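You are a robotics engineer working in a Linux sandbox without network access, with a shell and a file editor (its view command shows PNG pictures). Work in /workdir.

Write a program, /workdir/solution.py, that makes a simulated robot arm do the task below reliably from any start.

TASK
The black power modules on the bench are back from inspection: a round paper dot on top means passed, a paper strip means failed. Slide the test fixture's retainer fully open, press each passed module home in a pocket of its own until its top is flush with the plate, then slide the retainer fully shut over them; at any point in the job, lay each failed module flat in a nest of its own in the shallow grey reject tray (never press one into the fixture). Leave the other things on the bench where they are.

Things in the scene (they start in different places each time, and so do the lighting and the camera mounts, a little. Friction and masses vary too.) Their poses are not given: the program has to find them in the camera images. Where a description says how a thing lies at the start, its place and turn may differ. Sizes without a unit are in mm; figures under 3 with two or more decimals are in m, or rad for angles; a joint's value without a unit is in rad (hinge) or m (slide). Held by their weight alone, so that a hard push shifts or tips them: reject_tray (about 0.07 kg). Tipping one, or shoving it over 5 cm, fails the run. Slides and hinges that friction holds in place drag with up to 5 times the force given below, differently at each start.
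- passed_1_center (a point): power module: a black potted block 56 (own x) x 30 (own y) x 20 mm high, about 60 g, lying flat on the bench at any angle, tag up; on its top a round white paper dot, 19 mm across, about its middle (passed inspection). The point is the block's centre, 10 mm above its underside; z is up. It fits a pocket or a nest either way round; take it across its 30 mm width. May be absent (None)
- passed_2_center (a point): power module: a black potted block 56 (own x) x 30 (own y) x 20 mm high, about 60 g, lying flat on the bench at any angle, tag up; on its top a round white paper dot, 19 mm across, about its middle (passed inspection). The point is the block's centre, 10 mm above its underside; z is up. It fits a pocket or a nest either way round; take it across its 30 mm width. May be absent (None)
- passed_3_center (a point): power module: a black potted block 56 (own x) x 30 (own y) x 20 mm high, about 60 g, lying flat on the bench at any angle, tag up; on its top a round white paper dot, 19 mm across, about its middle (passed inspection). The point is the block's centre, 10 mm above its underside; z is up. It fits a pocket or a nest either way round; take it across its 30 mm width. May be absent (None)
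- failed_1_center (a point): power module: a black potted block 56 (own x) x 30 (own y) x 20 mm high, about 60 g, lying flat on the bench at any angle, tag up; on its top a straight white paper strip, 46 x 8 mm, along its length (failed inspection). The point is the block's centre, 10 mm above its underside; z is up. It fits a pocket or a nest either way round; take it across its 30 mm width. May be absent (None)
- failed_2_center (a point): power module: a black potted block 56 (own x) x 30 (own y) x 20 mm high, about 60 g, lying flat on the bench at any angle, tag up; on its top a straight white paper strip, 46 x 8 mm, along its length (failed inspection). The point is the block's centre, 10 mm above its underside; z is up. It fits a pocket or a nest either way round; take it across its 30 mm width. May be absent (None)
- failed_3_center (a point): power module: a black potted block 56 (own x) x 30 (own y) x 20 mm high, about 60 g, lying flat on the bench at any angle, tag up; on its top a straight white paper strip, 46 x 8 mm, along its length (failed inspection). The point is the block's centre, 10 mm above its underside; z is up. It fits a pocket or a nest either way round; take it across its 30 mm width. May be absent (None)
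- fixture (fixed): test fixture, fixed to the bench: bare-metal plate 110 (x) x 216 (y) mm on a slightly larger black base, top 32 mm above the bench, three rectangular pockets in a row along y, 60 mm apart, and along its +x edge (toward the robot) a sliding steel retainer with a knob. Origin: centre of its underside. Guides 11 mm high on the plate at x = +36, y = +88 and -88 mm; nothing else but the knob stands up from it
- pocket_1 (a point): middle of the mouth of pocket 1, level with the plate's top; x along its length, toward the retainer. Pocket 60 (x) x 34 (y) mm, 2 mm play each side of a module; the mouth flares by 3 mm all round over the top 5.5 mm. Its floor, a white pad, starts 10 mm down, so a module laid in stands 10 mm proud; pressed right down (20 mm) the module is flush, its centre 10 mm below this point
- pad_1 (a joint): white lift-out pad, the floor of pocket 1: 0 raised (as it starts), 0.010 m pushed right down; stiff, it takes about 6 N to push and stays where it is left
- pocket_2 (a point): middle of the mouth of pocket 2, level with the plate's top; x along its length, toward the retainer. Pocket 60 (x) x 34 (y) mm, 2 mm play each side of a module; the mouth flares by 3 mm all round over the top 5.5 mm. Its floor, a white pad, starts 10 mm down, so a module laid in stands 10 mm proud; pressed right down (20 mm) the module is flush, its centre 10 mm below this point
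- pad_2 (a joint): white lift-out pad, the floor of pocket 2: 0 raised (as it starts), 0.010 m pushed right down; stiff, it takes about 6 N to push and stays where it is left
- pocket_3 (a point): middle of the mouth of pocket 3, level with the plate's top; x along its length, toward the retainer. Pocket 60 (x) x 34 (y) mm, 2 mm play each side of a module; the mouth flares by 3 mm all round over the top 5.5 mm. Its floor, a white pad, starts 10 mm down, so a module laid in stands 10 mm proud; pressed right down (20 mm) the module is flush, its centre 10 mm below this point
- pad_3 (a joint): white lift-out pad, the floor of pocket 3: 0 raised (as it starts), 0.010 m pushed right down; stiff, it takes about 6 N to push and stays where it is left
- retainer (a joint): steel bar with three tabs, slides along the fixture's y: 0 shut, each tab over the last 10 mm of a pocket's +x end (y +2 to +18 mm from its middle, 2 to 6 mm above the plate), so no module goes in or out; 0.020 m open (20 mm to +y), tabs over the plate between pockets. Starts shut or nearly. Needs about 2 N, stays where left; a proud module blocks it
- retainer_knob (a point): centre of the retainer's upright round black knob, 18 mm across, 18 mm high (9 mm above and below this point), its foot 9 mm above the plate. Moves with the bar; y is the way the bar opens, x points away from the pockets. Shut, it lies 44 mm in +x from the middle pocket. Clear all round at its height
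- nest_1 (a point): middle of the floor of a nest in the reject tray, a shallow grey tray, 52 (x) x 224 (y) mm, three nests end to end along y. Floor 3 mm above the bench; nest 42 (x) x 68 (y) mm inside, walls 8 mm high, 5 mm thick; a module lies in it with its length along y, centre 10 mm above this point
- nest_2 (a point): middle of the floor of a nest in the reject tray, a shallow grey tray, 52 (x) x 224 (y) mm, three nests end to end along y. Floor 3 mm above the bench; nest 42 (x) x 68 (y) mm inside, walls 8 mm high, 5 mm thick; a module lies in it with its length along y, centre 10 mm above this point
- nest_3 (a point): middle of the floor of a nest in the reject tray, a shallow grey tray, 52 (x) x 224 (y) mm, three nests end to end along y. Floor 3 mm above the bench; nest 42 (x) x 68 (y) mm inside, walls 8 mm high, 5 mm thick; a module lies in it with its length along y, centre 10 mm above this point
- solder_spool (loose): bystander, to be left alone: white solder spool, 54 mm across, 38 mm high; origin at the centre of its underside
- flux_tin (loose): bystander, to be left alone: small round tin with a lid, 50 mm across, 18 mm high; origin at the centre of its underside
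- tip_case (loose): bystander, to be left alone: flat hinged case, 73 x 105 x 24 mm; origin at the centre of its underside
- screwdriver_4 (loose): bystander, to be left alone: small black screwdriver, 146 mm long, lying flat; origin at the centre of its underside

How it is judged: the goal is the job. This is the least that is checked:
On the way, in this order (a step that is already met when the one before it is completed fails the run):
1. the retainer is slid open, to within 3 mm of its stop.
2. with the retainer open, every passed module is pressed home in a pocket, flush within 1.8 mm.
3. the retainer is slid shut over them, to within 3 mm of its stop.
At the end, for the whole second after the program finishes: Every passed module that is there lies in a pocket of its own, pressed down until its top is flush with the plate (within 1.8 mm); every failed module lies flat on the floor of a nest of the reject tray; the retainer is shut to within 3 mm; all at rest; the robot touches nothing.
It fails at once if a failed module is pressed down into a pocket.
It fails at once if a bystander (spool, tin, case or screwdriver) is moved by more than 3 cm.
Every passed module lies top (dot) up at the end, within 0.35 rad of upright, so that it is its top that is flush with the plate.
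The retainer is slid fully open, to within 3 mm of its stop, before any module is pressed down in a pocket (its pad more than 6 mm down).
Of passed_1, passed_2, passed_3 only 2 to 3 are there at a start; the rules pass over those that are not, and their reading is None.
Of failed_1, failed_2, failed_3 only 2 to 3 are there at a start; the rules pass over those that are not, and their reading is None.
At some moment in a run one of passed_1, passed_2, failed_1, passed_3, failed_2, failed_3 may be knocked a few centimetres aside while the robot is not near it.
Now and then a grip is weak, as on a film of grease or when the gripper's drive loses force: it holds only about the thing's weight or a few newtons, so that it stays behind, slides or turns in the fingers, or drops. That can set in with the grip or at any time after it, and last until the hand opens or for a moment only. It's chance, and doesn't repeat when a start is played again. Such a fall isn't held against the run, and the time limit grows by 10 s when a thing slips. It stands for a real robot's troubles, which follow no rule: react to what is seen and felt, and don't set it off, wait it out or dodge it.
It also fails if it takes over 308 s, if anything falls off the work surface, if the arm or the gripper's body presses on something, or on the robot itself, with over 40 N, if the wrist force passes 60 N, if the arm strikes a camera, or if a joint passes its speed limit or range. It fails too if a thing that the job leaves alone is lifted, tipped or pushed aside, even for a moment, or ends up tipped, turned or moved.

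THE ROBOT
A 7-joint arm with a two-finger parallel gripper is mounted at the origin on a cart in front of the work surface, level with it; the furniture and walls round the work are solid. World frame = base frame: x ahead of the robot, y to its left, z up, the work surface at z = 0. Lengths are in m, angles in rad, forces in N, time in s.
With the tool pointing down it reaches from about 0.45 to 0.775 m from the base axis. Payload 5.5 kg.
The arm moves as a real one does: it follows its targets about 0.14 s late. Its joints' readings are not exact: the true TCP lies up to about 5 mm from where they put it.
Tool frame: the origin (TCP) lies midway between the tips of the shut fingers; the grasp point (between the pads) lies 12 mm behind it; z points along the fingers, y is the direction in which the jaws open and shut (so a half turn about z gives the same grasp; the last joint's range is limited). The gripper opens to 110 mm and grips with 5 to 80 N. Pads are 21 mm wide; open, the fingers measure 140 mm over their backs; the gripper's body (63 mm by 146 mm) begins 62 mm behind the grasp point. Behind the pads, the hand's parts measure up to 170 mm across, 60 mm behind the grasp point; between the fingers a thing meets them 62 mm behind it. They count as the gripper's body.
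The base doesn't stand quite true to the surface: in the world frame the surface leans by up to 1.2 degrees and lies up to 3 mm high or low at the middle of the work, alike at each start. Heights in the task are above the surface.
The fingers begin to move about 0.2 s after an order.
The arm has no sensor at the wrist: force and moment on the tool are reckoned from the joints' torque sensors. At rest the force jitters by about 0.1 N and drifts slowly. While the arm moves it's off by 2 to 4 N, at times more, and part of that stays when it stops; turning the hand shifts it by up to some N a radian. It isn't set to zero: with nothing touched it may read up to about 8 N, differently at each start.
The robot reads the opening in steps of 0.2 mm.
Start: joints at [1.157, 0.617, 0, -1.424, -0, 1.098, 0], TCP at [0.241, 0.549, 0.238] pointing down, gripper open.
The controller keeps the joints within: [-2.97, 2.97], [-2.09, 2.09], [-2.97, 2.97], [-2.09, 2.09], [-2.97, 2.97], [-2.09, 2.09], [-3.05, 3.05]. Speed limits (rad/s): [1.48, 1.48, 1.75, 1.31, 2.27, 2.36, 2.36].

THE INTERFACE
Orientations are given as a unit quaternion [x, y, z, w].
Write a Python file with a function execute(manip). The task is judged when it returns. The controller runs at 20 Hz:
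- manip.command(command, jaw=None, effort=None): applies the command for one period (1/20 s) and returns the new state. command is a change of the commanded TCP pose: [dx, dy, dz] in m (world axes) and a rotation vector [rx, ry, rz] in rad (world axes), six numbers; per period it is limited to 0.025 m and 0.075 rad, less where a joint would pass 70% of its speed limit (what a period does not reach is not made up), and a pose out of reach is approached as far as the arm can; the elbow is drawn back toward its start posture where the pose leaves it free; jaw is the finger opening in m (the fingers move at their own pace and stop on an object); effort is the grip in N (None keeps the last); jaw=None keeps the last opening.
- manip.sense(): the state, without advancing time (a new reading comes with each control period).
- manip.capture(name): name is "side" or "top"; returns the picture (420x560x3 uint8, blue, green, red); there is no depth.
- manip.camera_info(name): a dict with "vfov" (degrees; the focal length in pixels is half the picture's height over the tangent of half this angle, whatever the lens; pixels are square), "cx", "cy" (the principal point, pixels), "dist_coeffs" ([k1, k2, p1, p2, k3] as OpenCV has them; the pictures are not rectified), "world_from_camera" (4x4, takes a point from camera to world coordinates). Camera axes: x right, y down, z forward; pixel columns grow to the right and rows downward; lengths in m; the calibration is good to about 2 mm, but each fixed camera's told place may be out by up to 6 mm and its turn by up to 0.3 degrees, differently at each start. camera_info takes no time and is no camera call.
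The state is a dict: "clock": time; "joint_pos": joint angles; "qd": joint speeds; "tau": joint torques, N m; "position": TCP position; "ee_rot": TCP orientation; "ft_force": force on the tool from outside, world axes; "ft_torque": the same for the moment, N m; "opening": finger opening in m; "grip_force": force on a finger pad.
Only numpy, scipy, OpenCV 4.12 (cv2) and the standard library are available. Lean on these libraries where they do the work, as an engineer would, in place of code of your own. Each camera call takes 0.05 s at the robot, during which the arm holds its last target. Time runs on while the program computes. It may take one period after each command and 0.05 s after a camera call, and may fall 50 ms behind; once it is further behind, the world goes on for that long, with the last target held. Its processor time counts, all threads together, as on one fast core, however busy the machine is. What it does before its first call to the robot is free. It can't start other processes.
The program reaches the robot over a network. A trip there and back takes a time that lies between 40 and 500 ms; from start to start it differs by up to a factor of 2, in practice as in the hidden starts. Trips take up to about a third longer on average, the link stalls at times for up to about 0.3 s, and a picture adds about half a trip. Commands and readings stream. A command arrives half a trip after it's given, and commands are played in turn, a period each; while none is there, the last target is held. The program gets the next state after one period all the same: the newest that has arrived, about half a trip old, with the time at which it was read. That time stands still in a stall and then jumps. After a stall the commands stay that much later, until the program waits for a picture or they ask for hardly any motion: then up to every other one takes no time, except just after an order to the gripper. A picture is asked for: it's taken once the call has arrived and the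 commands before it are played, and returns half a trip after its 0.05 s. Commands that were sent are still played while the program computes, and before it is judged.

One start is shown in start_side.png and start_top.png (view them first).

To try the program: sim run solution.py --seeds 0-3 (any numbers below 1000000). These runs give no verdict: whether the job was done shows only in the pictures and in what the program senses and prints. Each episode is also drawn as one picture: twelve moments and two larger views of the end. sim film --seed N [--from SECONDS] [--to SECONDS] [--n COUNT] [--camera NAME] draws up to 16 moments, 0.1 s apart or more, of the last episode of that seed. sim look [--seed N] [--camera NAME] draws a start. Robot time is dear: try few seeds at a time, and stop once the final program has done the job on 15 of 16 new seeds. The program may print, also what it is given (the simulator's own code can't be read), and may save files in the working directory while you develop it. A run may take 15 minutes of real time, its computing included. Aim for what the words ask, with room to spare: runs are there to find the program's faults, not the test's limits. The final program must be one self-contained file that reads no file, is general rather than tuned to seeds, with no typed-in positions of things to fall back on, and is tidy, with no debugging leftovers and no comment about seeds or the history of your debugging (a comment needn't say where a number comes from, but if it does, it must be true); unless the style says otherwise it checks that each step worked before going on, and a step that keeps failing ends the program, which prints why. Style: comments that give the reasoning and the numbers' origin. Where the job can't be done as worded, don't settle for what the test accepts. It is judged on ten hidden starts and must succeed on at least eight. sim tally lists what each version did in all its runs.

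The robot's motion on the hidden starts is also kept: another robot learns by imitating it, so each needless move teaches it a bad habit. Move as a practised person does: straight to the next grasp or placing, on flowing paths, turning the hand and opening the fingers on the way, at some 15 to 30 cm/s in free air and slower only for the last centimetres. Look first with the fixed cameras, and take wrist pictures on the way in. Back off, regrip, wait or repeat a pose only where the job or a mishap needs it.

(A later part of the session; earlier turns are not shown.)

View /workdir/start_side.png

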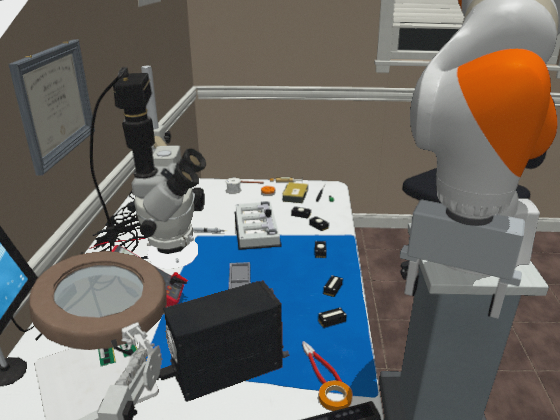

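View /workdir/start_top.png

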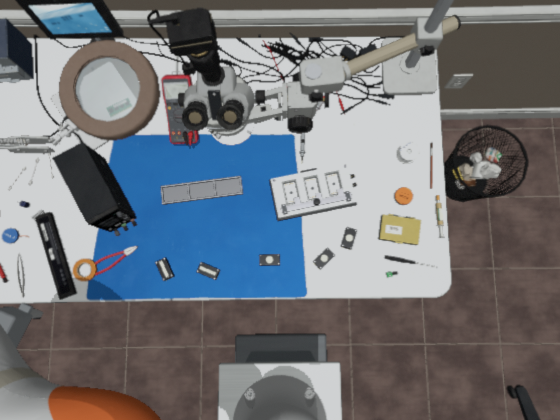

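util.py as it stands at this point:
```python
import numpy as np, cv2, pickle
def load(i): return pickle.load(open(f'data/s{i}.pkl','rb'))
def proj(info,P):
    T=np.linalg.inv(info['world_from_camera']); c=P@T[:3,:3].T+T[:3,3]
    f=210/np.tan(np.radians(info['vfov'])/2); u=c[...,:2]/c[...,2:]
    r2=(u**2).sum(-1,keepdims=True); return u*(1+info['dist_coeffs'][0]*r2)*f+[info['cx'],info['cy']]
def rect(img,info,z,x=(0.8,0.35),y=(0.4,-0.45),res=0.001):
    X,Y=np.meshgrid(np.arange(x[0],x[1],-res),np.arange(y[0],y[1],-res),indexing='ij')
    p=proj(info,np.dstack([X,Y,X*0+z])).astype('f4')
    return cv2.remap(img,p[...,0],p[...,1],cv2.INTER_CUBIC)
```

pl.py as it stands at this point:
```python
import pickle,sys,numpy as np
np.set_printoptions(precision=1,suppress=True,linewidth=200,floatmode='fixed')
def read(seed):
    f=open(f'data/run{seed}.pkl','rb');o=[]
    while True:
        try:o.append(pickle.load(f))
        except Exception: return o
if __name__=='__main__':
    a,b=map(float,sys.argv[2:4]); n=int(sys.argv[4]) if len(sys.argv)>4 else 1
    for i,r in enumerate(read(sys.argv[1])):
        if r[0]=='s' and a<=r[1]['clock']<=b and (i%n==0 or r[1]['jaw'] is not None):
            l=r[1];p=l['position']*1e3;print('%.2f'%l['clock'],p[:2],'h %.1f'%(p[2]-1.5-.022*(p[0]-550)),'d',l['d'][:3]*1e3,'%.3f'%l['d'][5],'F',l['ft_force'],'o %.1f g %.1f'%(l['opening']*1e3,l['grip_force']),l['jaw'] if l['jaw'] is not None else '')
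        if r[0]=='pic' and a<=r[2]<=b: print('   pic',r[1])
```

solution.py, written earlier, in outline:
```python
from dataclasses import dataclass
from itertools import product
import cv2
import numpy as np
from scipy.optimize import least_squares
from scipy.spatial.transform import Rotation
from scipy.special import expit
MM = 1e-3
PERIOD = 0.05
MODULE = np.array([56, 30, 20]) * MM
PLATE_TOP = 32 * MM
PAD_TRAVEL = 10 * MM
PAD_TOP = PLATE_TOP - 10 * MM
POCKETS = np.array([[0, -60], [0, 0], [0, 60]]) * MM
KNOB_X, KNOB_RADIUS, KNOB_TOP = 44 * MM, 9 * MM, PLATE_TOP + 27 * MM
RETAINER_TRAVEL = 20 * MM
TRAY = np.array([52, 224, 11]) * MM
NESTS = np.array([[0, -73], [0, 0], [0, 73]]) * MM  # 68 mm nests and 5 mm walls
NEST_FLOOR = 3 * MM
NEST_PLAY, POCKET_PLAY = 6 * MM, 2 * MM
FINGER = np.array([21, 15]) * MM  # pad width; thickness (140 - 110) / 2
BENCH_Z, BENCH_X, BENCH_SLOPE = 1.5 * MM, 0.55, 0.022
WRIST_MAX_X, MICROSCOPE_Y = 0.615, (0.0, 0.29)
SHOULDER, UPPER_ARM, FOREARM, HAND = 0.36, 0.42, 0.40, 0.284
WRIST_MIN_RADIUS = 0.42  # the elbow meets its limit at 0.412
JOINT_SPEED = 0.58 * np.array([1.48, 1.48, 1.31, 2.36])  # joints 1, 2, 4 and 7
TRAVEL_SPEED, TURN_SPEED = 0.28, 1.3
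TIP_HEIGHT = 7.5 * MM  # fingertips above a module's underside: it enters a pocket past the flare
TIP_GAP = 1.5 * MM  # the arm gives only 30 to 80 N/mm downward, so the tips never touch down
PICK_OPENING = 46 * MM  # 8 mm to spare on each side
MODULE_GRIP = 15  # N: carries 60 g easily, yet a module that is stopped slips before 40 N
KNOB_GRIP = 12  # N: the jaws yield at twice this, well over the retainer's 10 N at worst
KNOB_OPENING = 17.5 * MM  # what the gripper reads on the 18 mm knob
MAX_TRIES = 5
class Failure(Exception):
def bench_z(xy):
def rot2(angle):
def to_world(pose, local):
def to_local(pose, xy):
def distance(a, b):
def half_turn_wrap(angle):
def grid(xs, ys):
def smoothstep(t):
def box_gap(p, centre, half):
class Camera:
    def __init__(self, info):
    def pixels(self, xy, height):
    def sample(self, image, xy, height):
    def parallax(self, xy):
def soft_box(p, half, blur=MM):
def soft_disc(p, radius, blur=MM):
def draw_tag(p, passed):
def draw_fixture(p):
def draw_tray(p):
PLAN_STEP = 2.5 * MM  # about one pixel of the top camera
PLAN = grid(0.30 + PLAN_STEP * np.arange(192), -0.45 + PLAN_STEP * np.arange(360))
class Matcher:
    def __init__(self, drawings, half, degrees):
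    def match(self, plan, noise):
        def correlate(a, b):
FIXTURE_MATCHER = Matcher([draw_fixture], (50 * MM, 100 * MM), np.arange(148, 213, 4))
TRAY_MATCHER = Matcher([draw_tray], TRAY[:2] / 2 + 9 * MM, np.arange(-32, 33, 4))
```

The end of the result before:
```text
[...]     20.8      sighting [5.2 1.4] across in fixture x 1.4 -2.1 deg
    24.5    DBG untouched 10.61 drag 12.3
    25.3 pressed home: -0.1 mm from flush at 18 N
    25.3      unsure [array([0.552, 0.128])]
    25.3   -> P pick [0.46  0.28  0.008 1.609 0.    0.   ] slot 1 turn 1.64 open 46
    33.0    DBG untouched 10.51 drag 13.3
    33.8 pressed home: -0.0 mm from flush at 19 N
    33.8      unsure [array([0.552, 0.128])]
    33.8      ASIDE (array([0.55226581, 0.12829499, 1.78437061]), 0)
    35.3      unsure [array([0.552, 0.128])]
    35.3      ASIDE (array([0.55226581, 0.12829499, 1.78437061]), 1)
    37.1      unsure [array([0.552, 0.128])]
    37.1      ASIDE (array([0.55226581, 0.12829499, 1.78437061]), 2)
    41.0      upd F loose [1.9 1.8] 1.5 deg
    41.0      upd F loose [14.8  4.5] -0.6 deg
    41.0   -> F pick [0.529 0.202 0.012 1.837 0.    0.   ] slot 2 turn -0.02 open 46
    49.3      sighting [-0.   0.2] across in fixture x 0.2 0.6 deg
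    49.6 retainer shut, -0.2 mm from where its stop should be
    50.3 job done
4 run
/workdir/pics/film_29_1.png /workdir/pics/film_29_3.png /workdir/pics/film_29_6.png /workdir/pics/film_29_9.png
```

```bash
cd /workdir; cat > pics.py <<'E'
import sys; from util import *; from pl import read
seed=sys.argv[1]; x0,x1,y0,y1=map(float,sys.argv[2:6]); t0,t1=map(float,sys.argv[6:8])
R=read(seed); info=R[0][1]; ims=[]
for r in R:
    if r[0]=='pic' and r[1]=='top' and t0<=r[2]<=t1:
        a=rect(r[3],info['top'],0.025,(x0,x1),(y0,y1),abs(y0-y1)/560)[:,:558]; cv2.putText(a,'%.1f'%r[2],(5,20),0,.7,(0,255,0),2); ims.append(a)
while len(ims)%3: ims.append(ims[0]*0)
cv2.imwrite('z.png',np.vstack([np.hstack(ims[i:i+3]) for i in range(0,len(ims),3)]))
E
python3 pics.py 9 .65 .45 .3 -.02 16 50
cat > reg.py <<'E'
from util import *; import sys; from pl import read
import solution as S, glob,re
from scipy.optimize import least_squares
np.set_printoptions(precision=2,suppress=True)
D={i:(load(i)['top'][0],load(i)['top_i']) for i in range(12)}
for f in glob.glob('data/run*.pkl'):
    i=int(re.findall(r'\d+',f)[0])
    if i not in D: R=read(i); D[i]=([r for r in R if r[0]=='pic'][0][3],R[0][1]['top'])
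pts=[(.77,-.055),(.33,-.075),(.33,.42),(.44,.40),(.72,-.068),(.375,-.30),(.68,-.425),(.75,.25),(.34,-.44),(.55,-.435),(.40,.45)]
def patch(i,c,h):
    d=np.arange(-h,h+1)*.0005; return S.Camera(D[i][1]).sample(D[i][0].astype('f4'),S.grid(d,d)+c,0.)
out={}
for i in D:
    A=[];b=[]
    for c in pts:
        c=np.array(c);s=cv2.matchTemplate(patch(i,c,90),patch(8,c,50),cv2.TM_CCOEFF_NORMED); j=np.array(S.peak(s))
        if s.max()>.8:
            q=c-[.55,0];A+=[[1,0,-q[1],q[0]],[0,1,q[0],q[1]]];b+=list((j-40)*.5)
    A=np.array(A);b=np.array(b);r=least_squares(lambda x:A@x-b,np.zeros(4),loss='cauchy',f_scale=.5); out[i]=r.x
m=np.mean(list(out.values()),0)
for i in sorted(out): out[i]=out[i]-m; print(i,out[i])
pickle.dump(out,open('data/reg.pk','wb'))
E
python3 reg.py
```

View /workdir/z.png

```text
0 [ 3.82 -0.78 -3.59  0.46]
1 [-4.45  7.45  0.37 -2.39]
2 [5.18 0.98 0.18 4.55]
3 [ 0.13 -5.50  3.15  1.25]
4 [-6.08  1.07 -3.86 -3.80]
5 [-1.16 -0.47 -2.37 -2.65]
6 [ 0.77 -2.53  4.26  1.93]
7 [ 2.28 -0.00  3.56 -0.42]
8 [-0.56 -2.72 -1.17  1.53]
9 [ 7.60  1.73 -1.41  0.28]
10 [ 0.20  2.58 -0.62 -1.44]
11 [-7.73 -1.82  1.50  0.70]
```

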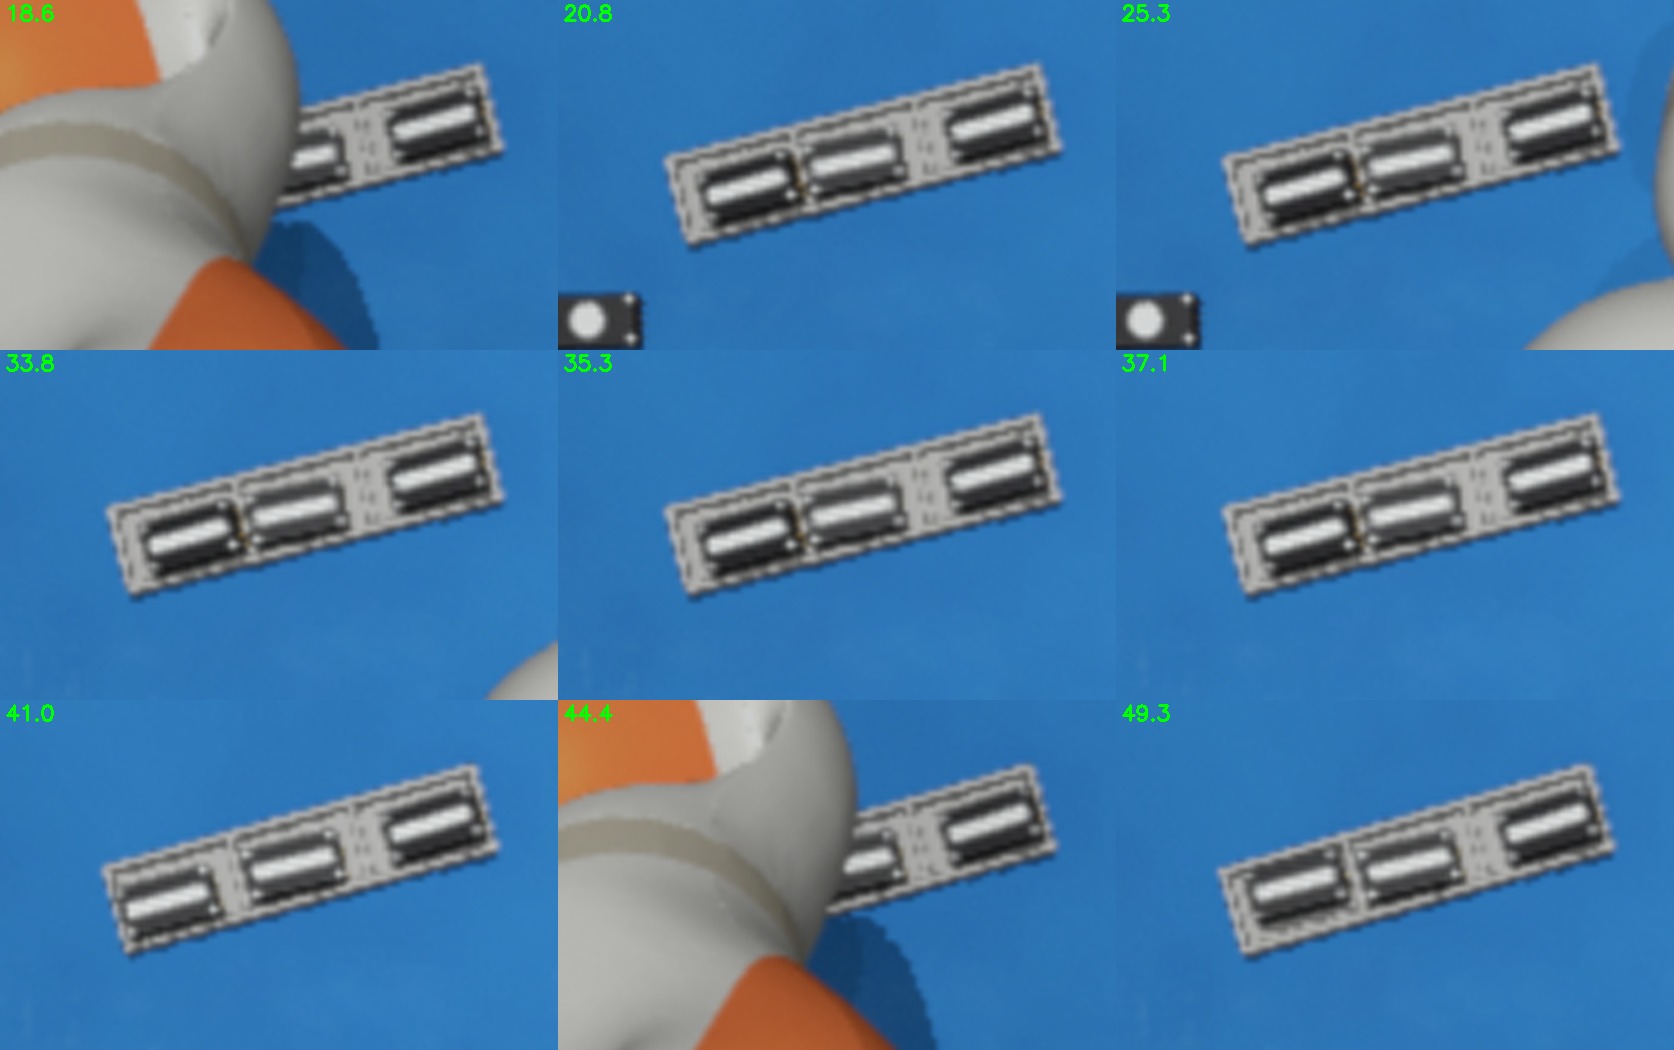

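```bash
cd /workdir; python3 pl.py 9 8.4 11.4 2; python3 pl.py 9 13.8 14.7;  python3 pl.py 9 17.9 19.1; echo;  python3 pl.py 6 20.0 24.4 2; python3 pl.py 6 3 7 2
```

```text
8.46 [ 442.0 -186.6] h 36.7 d [ 0.0  0.0 -3.9] 0.000 F [-7.2 -2.8 -2.3] o 46.0 g 0.0 
8.56 [ 438.3 -186.6] h 24.7 d [ 0.0  0.0 -2.9] 0.000 F [-5.9 -2.0 -2.9] o 46.0 g 0.0 
8.66 [ 437.4 -186.5] h 16.2 d [ 0.0  0.0 -1.0] 0.000 F [-5.1 -1.2 -1.8] o 46.0 g 0.0 
8.71 [ 437.3 -186.5] h 13.0 d [0.0 0.0 0.0] 0.000 F [-4.5 -0.9 -1.2] o 46.0 g 0.0 0.0
8.75 [ 437.2 -186.5] h 10.9 d [0.0 0.0 0.0] 0.000 F [-4.3 -1.5 -1.2] o 46.0 g 0.0 
8.85 [ 437.2 -186.5] h 8.3 d [0.0 0.0 0.0] 0.000 F [-4.1 -1.0 -1.1] o 46.0 g 0.0 
8.96 [ 437.2 -186.5] h 7.6 d [0.0 0.0 0.0] 0.000 F [-3.1 -0.1 -0.7] o 36.9 g 1.2 
9.05 [ 437.2 -186.5] h 7.6 d [0.0 0.0 0.0] 0.000 F [-4.6 -1.1  3.3] o 30.0 g 14.8 
9.15 [ 437.2 -186.5] h 7.6 d [0.0 0.0 5.7] 0.000 F [-4.9 -1.1  4.0] o 30.0 g 14.8 
9.25 [ 437.1 -186.5] h 9.7 d [ 0.0  0.0 10.0] 0.000 F [-3.8 -1.9 -4.0] o 30.0 g 14.8 
9.36 [ 437.1 -186.4] h 20.6 d [5.3 9.4 8.3] -0.029 F [-4.5 -1.0 -5.3] o 30.0 g 14.8 
9.46 [ 438.6 -184.5] h 38.4 d [ 6.5 11.5  3.6] -0.036 F [-6.0 -6.3 -1.1] o 30.0 g 14.8 
9.56 [ 446.7 -170.8] h 53.7 d [ 6.7 11.8  2.1] -0.037 F [-5.8 -5.7 -0.6] o 30.0 g 14.8 
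9.65 [ 457.6 -151.6] h 61.8 d [ 6.7 11.9  1.3] -0.037 F [-5.8 -3.5 -1.0] o 30.0 g 14.8 
9.75 [ 470.6 -128.5] h 66.8 d [ 6.7 11.9  0.6] -0.038 F [-6.1 -1.5 -0.4] o 30.0 g 14.8 
9.86 [ 485.1 -102.9] h 69.7 d [ 6.7 11.9  0.1] -0.038 F [-4.6 -3.3 -0.6] o 30.0 g 14.8 
9.96 [498.5 -79.2] h 70.9 d [ 6.7 11.9 -0.5] -0.038 F [-4.5 -2.1 -3.0] o 30.0 g 14.8 
10.06 [511.9 -55.3] h 70.9 d [ 6.7 11.9 -1.2] -0.037 F [-5.8 -2.0 -2.1] o 30.0 g 14.8 
10.16 [525.5 -31.5] h 69.8 d [ 6.7 11.8 -2.1] -0.037 F [-6.6 -2.2 -0.8] o 30.0 g 14.8 
10.25 [537.8  -9.8] h 67.6 d [ 5.9 10.5 -3.5] -0.033 F [-5.7 -1.8 -1.8] o 30.0 g 14.8 
10.36 [552.1  15.6] h 62.9 d [ 3.7  6.5 -6.0] -0.021 F [-4.4 -2.0 -3.0] o 30.0 g 14.8 
10.46 [563.6  36.1] h 55.6 d [ 0.0  0.0 -6.9] 0.000 F [-5.1  1.6 -1.4] o 30.0 g 14.8 
10.55 [570.1  48.0] h 45.1 d [ 0.0  0.0 -4.0] 0.000 F [-4.4  1.5 -1.4] o 30.0 g 14.8 
10.65 [572.0  51.9] h 32.6 d [ 0.0  0.0 -2.0] 0.000 F [-5.9 -0.2 -2.9] o 30.0 g 14.8 
10.75 [572.3  52.6] h 23.8 d [ 0.0  0.0 -2.0] 0.000 F [-6.0 -1.3 -2.5] o 30.0 g 14.8 
10.86 [572.5  52.8] h 18.2 d [ 0.0  0.0 -0.7] 0.000 F [-5.9  0.4  3.5] o 30.0 g 15.0 
10.91 [572.6  52.8] h 16.2 d [0.0 0.0 0.0] 0.000 F [-6.4  1.0  5.1] o 30.0 g 15.0 0.046
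   pic top
   pic side
11.20 [572.6  52.7] h 12.6 d [0.0 0.0 0.0] 0.000 F [-6.7 -0.8 -0.7] o 42.6 g 0.0 
11.29 [572.6  52.9] h 12.5 d [0.0 0.0 5.5] 0.000 F [-6.4 -0.7 -0.4] o 45.6 g 0.0 
11.40 [572.4  52.8] h 15.6 d [-3.8  2.4  7.7] -0.024 F [-6.1 -1.3 -2.6] o 46.0 g 0.0 
13.85 [547.8 123.5] h 43.2 d [ 0.0  0.0 -2.5] 0.000 F [-2.7 -1.6 -0.1] o 30.2 g 14.8 
13.90 [551.5 123.5] h 38.2 d [ 0.0  0.0 -1.9] 0.000 F [-4.2 -0.5 -2.7] o 30.2 g 14.8 
13.95 [553.2 123.4] h 32.7 d [ 0.0  0.0 -1.9] 0.000 F [-5.3 -1.9 -1.9] o 30.2 g 14.8 
13.99 [553.7 123.4] h 28.7 d [ 0.0  0.0 -1.9] 0.000 F [-5.4 -1.4 -2.6] o 30.2 g 14.8 
14.05 [554.1 123.4] h 24.1 d [ 0.0  0.0 -1.3] 0.000 F [-5.3 -1.4 -3.3] o 30.2 g 14.8 
14.10 [554.3 123.4] h 21.2 d [ 0.0  0.0 -0.6] 0.000 F [-5.6 -1.5 -2.2] o 30.2 g 14.8 
14.15 [554.4 123.5] h 18.8 d [0.0 0.0 0.0] 0.000 F [-5.4 -1.2 -1.6] o 30.2 g 14.8 0.046
   pic top
   pic side
14.49 [554.5 123.4] h 12.5 d [0.0 0.0 0.0] 0.000 F [-4.3 -1.6 -2.7] o 41.4 g 0.0 
14.54 [554.5 123.5] h 12.5 d [0.0 0.0 3.5] 0.000 F [-4.4 -1.5 -2.6] o 44.3 g 0.0 
14.60 [554.5 123.5] h 12.5 d [0.0 0.0 5.6] 0.000 F [-4.2 -1.4 -3.0] o 45.6 g 0.0 
14.65 [554.4 123.5] h 13.2 d [0.0 0.0 7.8] 0.000 F [-4.2 -1.8 -4.3] o 45.8 g 0.0 
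14.70 [554.3 123.5] h 15.6 d [-2.9 -3.0  7.7] 0.036 F [-4.3 -1.7 -4.0] o 46.0 g 0.0 
17.90 [505.9 131.1] h 62.3 d [ 3.7  7.7 -1.5] -0.057 F [-6.7 -2.7 -2.3] o 30.0 g 15.0 
17.95 [509.5 138.7] h 61.6 d [ 3.8  7.7 -2.0] -0.057 F [-5.4 -1.8 -1.7] o 30.0 g 15.0 
18.00 [513.3 146.3] h 60.7 d [ 3.8  7.7 -2.8] -0.057 F [-4.9 -1.9 -0.2] o 30.0 g 15.0 
18.05 [517.0 153.9] h 59.6 d [ 3.7  7.5 -4.6] -0.056 F [-4.4 -2.8 -1.0] o 30.0 g 15.0 
18.09 [520.1 160.3] h 58.4 d [ 1.8  3.7 -7.3] -0.027 F [-6.1 -1.9 -2.1] o 30.0 g 15.0 
18.15 [524.5 169.3] h 56.3 d [ 0.0  0.0 -7.2] 0.000 F [-6.3 -2.5 -1.6] o 30.0 g 15.0 
18.20 [528.3 177.0] h 53.7 d [ 0.0  0.0 -5.7] 0.000 F [-6.4 -1.5  0.4] o 30.0 g 15.0 
18.25 [531.8 184.2] h 49.8 d [ 0.0  0.0 -4.2] 0.000 F [-4.9 -0.2 -0.9] o 30.0 g 15.0 
18.30 [534.3 189.5] h 44.3 d [ 0.0  0.0 -2.7] 0.000 F [-4.5  1.4 -0.9] o 30.0 g 15.0 
18.35 [535.4 192.2] h 38.1 d [ 0.0  0.0 -2.0] 0.000 F [-5.2  1.0 -2.9] o 30.0 g 15.0 
18.40 [535.9 193.4] h 32.2 d [ 0.0  0.0 -2.0] 0.000 F [-5.9 -1.5 -3.0] o 30.0 g 15.0 
18.45 [536.1 193.9] h 27.4 d [ 0.0  0.0 -2.0] 0.000 F [-6.1 -1.0 -2.9] o 30.0 g 15.0 
18.50 [536.2 194.0] h 23.5 d [ 0.0  0.0 -1.3] 0.000 F [-5.8  0.0 -4.0] o 30.0 g 15.0 
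18.55 [536.3 194.1] h 20.6 d [ 0.0  0.0 -0.7] 0.000 F [-5.0 -0.1 -2.7] o 30.0 g 15.0 
18.60 [536.3 194.2] h 18.2 d [0.0 0.0 0.0] 0.000 F [-5.0 -0.0 -2.7] o 30.0 g 15.0 0.046
   pic top
   pic side
18.94 [536.4 194.2] h 12.6 d [0.0 0.0 0.0] 0.000 F [-5.7 -0.2 -1.5] o 42.6 g 0.0 
18.99 [536.4 194.2] h 12.5 d [0.0 0.0 3.5] 0.000 F [-5.6 -0.1 -1.4] o 44.9 g 0.0 
19.03 [536.4 194.2] h 12.5 d [0.0 0.0 5.6] 0.000 F [-5.5 -0.2 -1.5] o 45.6 g 0.0 
19.09 [536.3 194.2] h 13.2 d [0.0 0.0 7.8] 0.000 F [-5.5 -0.4 -3.4] o 45.8 g 0.0 

20.07 [657.8 247.9] h 44.9 d [0.0 0.0 0.0] 0.000 F [2.0 0.7 1.4] o 38.0 g 0.0 
20.15 [657.8 247.9] h 45.8 d [0.0 0.0 0.0] 0.000 F [2.2 0.9 1.4] o 38.0 g 0.0 
20.15 [657.8 247.9] h 45.8 d [0.0 0.0 0.0] 0.000 F [2.2 0.9 1.4] o 38.0 g 0.0 
20.37 [657.8 247.8] h 46.2 d [0.0 0.0 0.0] 0.000 F [2.1 0.6 1.3] o 1.9 g 0.0 
20.47 [657.8 247.9] h 46.2 d [0.0 0.0 0.0] 0.000 F [2.0 0.6 1.4] o 0.4 g 0.0 
20.57 [657.8 247.9] h 46.2 d [ 0.0  0.0 -0.8] 0.000 F [2.0 0.4 1.4] o 0.4 g 0.0 
20.67 [657.8 247.9] h 46.2 d [ 0.0  0.0 -0.8] 0.000 F [2.0 0.3 1.4] o 0.4 g 0.0 
20.77 [657.8 247.9] h 46.1 d [ 0.0  0.0 -0.8] 0.000 F [2.2 0.4 1.7] o 0.4 g 0.0 
20.87 [657.8 247.9] h 45.1 d [ 0.0  0.0 -0.8] 0.000 F [ 2.1 -0.2  1.8] o 0.4 g 0.0 
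20.97 [657.8 247.9] h 43.7 d [ 0.0  0.0 -0.8] 0.000 F [ 1.6 -0.0  1.2] o 0.4 g 0.0 
21.07 [657.9 247.9] h 42.4 d [ 0.0  0.0 -0.8] 0.000 F [-1.6 -1.5 12.4] o 0.4 g 5.7 
21.17 [658.0 247.9] h 41.1 d [ 0.0  0.0 -0.8] 0.000 F [-1.0 -1.8 12.6] o 0.4 g 5.7 
21.27 [658.0 247.9] h 39.7 d [ 0.0  0.0 -0.8] 0.000 F [-0.6 -1.9 13.1] o 0.4 g 5.7 
21.37 [658.0 247.9] h 38.2 d [0.0 0.0 0.0] 0.000 F [ 0.0 -2.2 13.1] o 0.4 g 5.7 
21.48 [658.0 247.9] h 36.6 d [0.0 0.0 0.0] 0.000 F [-0.8 -2.2 13.2] o 0.4 g 5.7 
21.57 [658.1 247.9] h 35.2 d [0.0 0.0 0.0] 0.000 F [-0.4 -2.0 13.3] o 0.4 g 5.7 
21.67 [658.1 247.9] h 34.4 d [0.0 0.0 0.0] 0.000 F [ 0.6 -1.8 13.1] o 0.4 g 5.6 
21.77 [658.1 247.9] h 34.2 d [ 0.0  0.0 -0.1] 0.000 F [ 0.5 -2.1 13.4] o 0.4 g 5.5 
21.87 [658.1 247.9] h 34.2 d [ 0.0  0.0 -0.1] 0.000 F [ 0.6 -2.2 13.3] o 0.4 g 5.5 
21.97 [658.1 247.9] h 34.1 d [ 0.0  0.0 -0.0] 0.000 F [ 0.5 -2.2 13.2] o 0.4 g 5.5 
22.07 [658.1 247.9] h 34.1 d [ 0.0  0.0 -0.0] 0.000 F [ 0.4 -2.0 13.2] o 0.4 g 5.5 
22.17 [658.1 247.9] h 34.0 d [ 0.0  0.0 -0.1] 0.000 F [ 0.5 -2.0 13.4] o 0.4 g 5.5 
22.27 [658.1 247.9] h 33.9 d [ 0.0  0.0 -0.1] 0.000 F [ 0.5 -2.1 13.5] o 0.4 g 5.5 
22.37 [658.1 247.9] h 33.9 d [ 0.0  0.0 -0.0] 0.000 F [ 0.5 -2.1 13.5] o 0.4 g 5.5 
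22.48 [658.1 247.9] h 33.8 d [ 0.0  0.0 -0.0] 0.000 F [ 0.5 -2.2 13.4] o 0.4 g 5.5 
22.57 [658.1 247.9] h 33.8 d [ 0.0  0.0 -0.0] 0.000 F [ 0.3 -2.1 13.2] o 0.4 g 5.5 
22.67 [658.1 247.9] h 33.7 d [ 0.0  0.0 -0.0] 0.000 F [ 0.4 -2.0 12.9] o 0.4 g 5.5 
22.77 [658.1 247.9] h 33.7 d [ 0.0  0.0 -0.0] 0.000 F [ 0.4 -2.0 13.0] o 0.4 g 5.5 
22.87 [658.1 247.9] h 33.6 d [ 0.0  0.0 -0.0] 0.000 F [ 0.4 -1.9 13.0] o 0.4 g 5.5 
22.97 [658.1 247.9] h 33.5 d [ 0.0  0.0 -0.0] 0.000 F [ 0.4 -2.1 13.1] o 0.4 g 5.5 
23.07 [658.1 247.9] h 33.5 d [ 0.0  0.0 -0.0] 0.000 F [ 0.4 -2.2 13.1] o 0.4 g 5.5 
23.17 [658.1 247.9] h 33.4 d [ 0.0  0.0 -0.0] 0.000 F [ 0.5 -2.2 13.2] o 0.4 g 5.5 
23.27 [658.2 247.9] h 33.3 d [ 0.0  0.0 -0.0] 0.000 F [ 0.5 -2.4 13.2] o 0.4 g 5.5 
23.37 [658.2 247.9] h 33.3 d [ 0.0  0.0 -0.0] 0.000 F [ 0.4 -2.5 13.2] o 0.4 g 5.5 
23.47 [658.2 247.9] h 33.2 d [ 0.0  0.0 -0.0] 0.000 F [ 0.6 -2.6 13.2] o 0.4 g 5.5 
23.57 [658.2 247.9] h 33.2 d [ 0.0  0.0 -0.0] 0.000 F [ 0.4 -2.6 13.3] o 0.4 g 5.5 
23.67 [658.2 247.9] h 33.1 d [ 0.0  0.0 -0.0] 0.000 F [ 0.5 -2.7 13.4] o 0.4 g 5.5 
23.77 [658.2 247.9] h 33.1 d [ 0.0  0.0 -0.0] 0.000 F [ 0.5 -2.7 13.3] o 0.4 g 5.5 
23.87 [658.2 247.9] h 33.0 d [ 0.0  0.0 -0.0] 0.000 F [ 0.2 -2.8 14.2] o 0.4 g 6.1 
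23.97 [658.2 247.9] h 33.0 d [ 0.0  0.0 -0.0] 0.000 F [-0.2 -3.1 15.3] o 0.4 g 6.6 
24.07 [658.2 247.9] h 33.0 d [ 0.0  0.0 -0.0] 0.000 F [-0.7 -3.3 16.7] o 0.4 g 7.3 
24.17 [658.2 247.9] h 33.0 d [ 0.0  0.0 -0.0] 0.000 F [-1.1 -3.4 17.7] o 0.4 g 7.8 
   pic top
   pic side
3.00 [608.0 189.7] h 64.6 d [0.0 0.0 0.0] 0.000 F [ 3.4 -1.7  0.3] o 55.9 g 0.0 
3.10 [608.5 189.2] h 54.8 d [0.0 0.0 0.0] 0.000 F [ 2.1 -1.2  0.1] o 55.9 g 0.0 
3.20 [608.6 189.1] h 48.6 d [0.0 0.0 0.0] 0.000 F [ 2.7 -1.1  0.3] o 55.9 g 0.0 
3.30 [608.6 189.1] h 45.8 d [0.0 0.0 0.0] 0.000 F [ 3.3 -1.8  0.3] o 55.9 g 0.0 
3.40 [608.7 189.1] h 45.1 d [0.0 0.0 0.0] 0.000 F [ 3.4 -1.7  0.4] o 49.2 g 0.0 
3.51 [608.7 189.0] h 45.0 d [0.0 0.0 0.0] 0.000 F [ 2.6 -1.5  1.4] o 17.5 g 12.0 
3.60 [608.7 189.1] h 45.0 d [-0.1 -1.1 -0.0] 0.000 F [ 3.4 -3.1  1.8] o 17.5 g 12.0 
3.70 [608.7 189.0] h 45.0 d [-0.1 -1.1 -0.0] 0.000 F [ 3.4 -3.1  1.9] o 17.5 g 12.0 
3.80 [608.7 189.0] h 45.0 d [-0.1 -1.1 -0.0] 0.000 F [ 3.3 -3.3  2.0] o 17.5 g 12.0 
3.90 [608.7 189.0] h 45.0 d [-0.1 -1.1 -0.0] 0.000 F [ 3.7 -0.7  1.7] o 17.5 g 12.0 
4.00 [608.7 188.2] h 45.1 d [-0.1 -1.1 -0.0] 0.000 F [ 4.2  4.5 -0.3] o 17.5 g 12.0 
4.10 [608.6 186.2] h 45.1 d [-0.1 -1.1 -0.0] 0.000 F [4.5 4.6 0.1] o 17.5 g 12.0 
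4.20 [608.5 184.1] h 45.1 d [-0.1 -1.1 -0.0] 0.000 F [ 4.6  4.3 -0.0] o 17.5 g 12.0 
4.30 [608.4 181.9] h 45.1 d [-0.1 -1.1 -0.0] 0.000 F [3.8 4.2 0.2] o 17.5 g 12.0 
4.40 [608.3 179.7] h 45.1 d [-0.1 -1.1 -0.0] 0.000 F [ 3.7  4.5 -0.4] o 17.5 g 12.0 
4.50 [608.2 177.5] h 45.1 d [-0.1 -1.1 -0.0] 0.000 F [ 3.7  3.4 -0.8] o 17.5 g 12.0 
4.60 [608.1 175.3] h 45.1 d [-0.1 -1.1 -0.0] 0.000 F [2.6 3.2 0.6] o 17.5 g 12.0 
4.70 [608.0 173.1] h 45.1 d [-0.1 -1.1 -0.0] 0.000 F [ 2.3  3.3 -0.0] o 17.5 g 12.0 
4.80 [607.9 170.9] h 45.1 d [-0.1 -1.1 -0.0] 0.000 F [1.4 3.4 0.1] o 17.5 g 12.0 
4.91 [607.8 169.7] h 45.1 d [-0.1 -1.1 -0.0] 0.000 F [ 3.7 23.1 -5.1] o 18.1 g 12.0 
5.01 [607.7 167.9] h 45.1 d [0.0 0.0 0.0] 0.000 F [ 3.3 22.2 -5.3] o 21.7 g 12.0 
5.10 [607.6 165.9] h 45.1 d [0.0 0.0 0.0] 0.000 F [ 3.8 22.2 -5.3] o 25.7 g 12.0 
5.20 [607.6 163.7] h 45.1 d [0.0 0.0 0.0] 0.000 F [ 3.8 22.1 -5.4] o 30.2 g 12.0 
5.31 [607.5 161.4] h 45.1 d [0.0 0.0 0.0] 0.000 F [ 3.2 22.0 -5.2] o 34.6 g 12.0 
5.40 [607.4 160.6] h 45.1 d [0.0 0.0 0.0] 0.000 F [ 3.0 22.7 -4.7] o 36.1 g 12.0 
5.50 [607.4 160.5] h 45.1 d [0.0 0.0 0.0] 0.000 F [ 3.2 22.8 -4.5] o 36.5 g 12.0 
5.60 [607.4 160.4] h 45.1 d [0.0 0.0 0.0] 0.000 F [ 3.3 22.7 -4.6] o 36.5 g 12.0 
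5.71 [607.4 160.4] h 45.1 d [0.0 0.0 0.0] 0.000 F [ 3.3 22.7 -4.5] o 36.5 g 12.0 
5.80 [607.4 160.4] h 45.1 d [0.0 0.0 0.0] 0.000 F [ 3.3 22.7 -4.4] o 36.5 g 12.0 
5.90 [607.4 160.4] h 45.1 d [0.0 0.0 0.0] 0.000 F [ 3.4 22.7 -4.5] o 36.5 g 12.0 
6.00 [607.4 160.4] h 45.1 d [0.0 0.0 0.0] 0.000 F [ 3.4 22.8 -4.4] o 36.5 g 12.0 
6.10 [607.4 160.5] h 45.1 d [0.0 0.0 0.0] 0.000 F [ 3.4 22.8 -4.4] o 36.5 g 12.0 
6.15 [607.4 160.4] h 45.1 d [0.0 0.0 0.0] 0.000 F [ 3.4 22.9 -4.3] o 36.5 g 12.0 0.050503
   pic top
   pic side
6.65 [607.3 158.5] h 45.0 d [0.0 0.0 0.0] 0.000 F [ 0.3 -1.7 -0.1] o 47.7 g 0.0 
6.75 [607.3 158.4] h 45.0 d [0.0 0.0 0.0] 0.000 F [ 0.6 -1.0 -0.1] o 50.2 g 0.0 
6.85 [607.3 158.4] h 45.0 d [0.0 0.0 5.7] 0.000 F [ 0.8 -0.9 -0.3] o 50.4 g 0.0 
6.95 [607.1 158.3] h 47.6 d [-5.3 -2.2  4.5] 0.021 F [ 1.1 -0.8 -2.1] o 50.4 g 0.0
```

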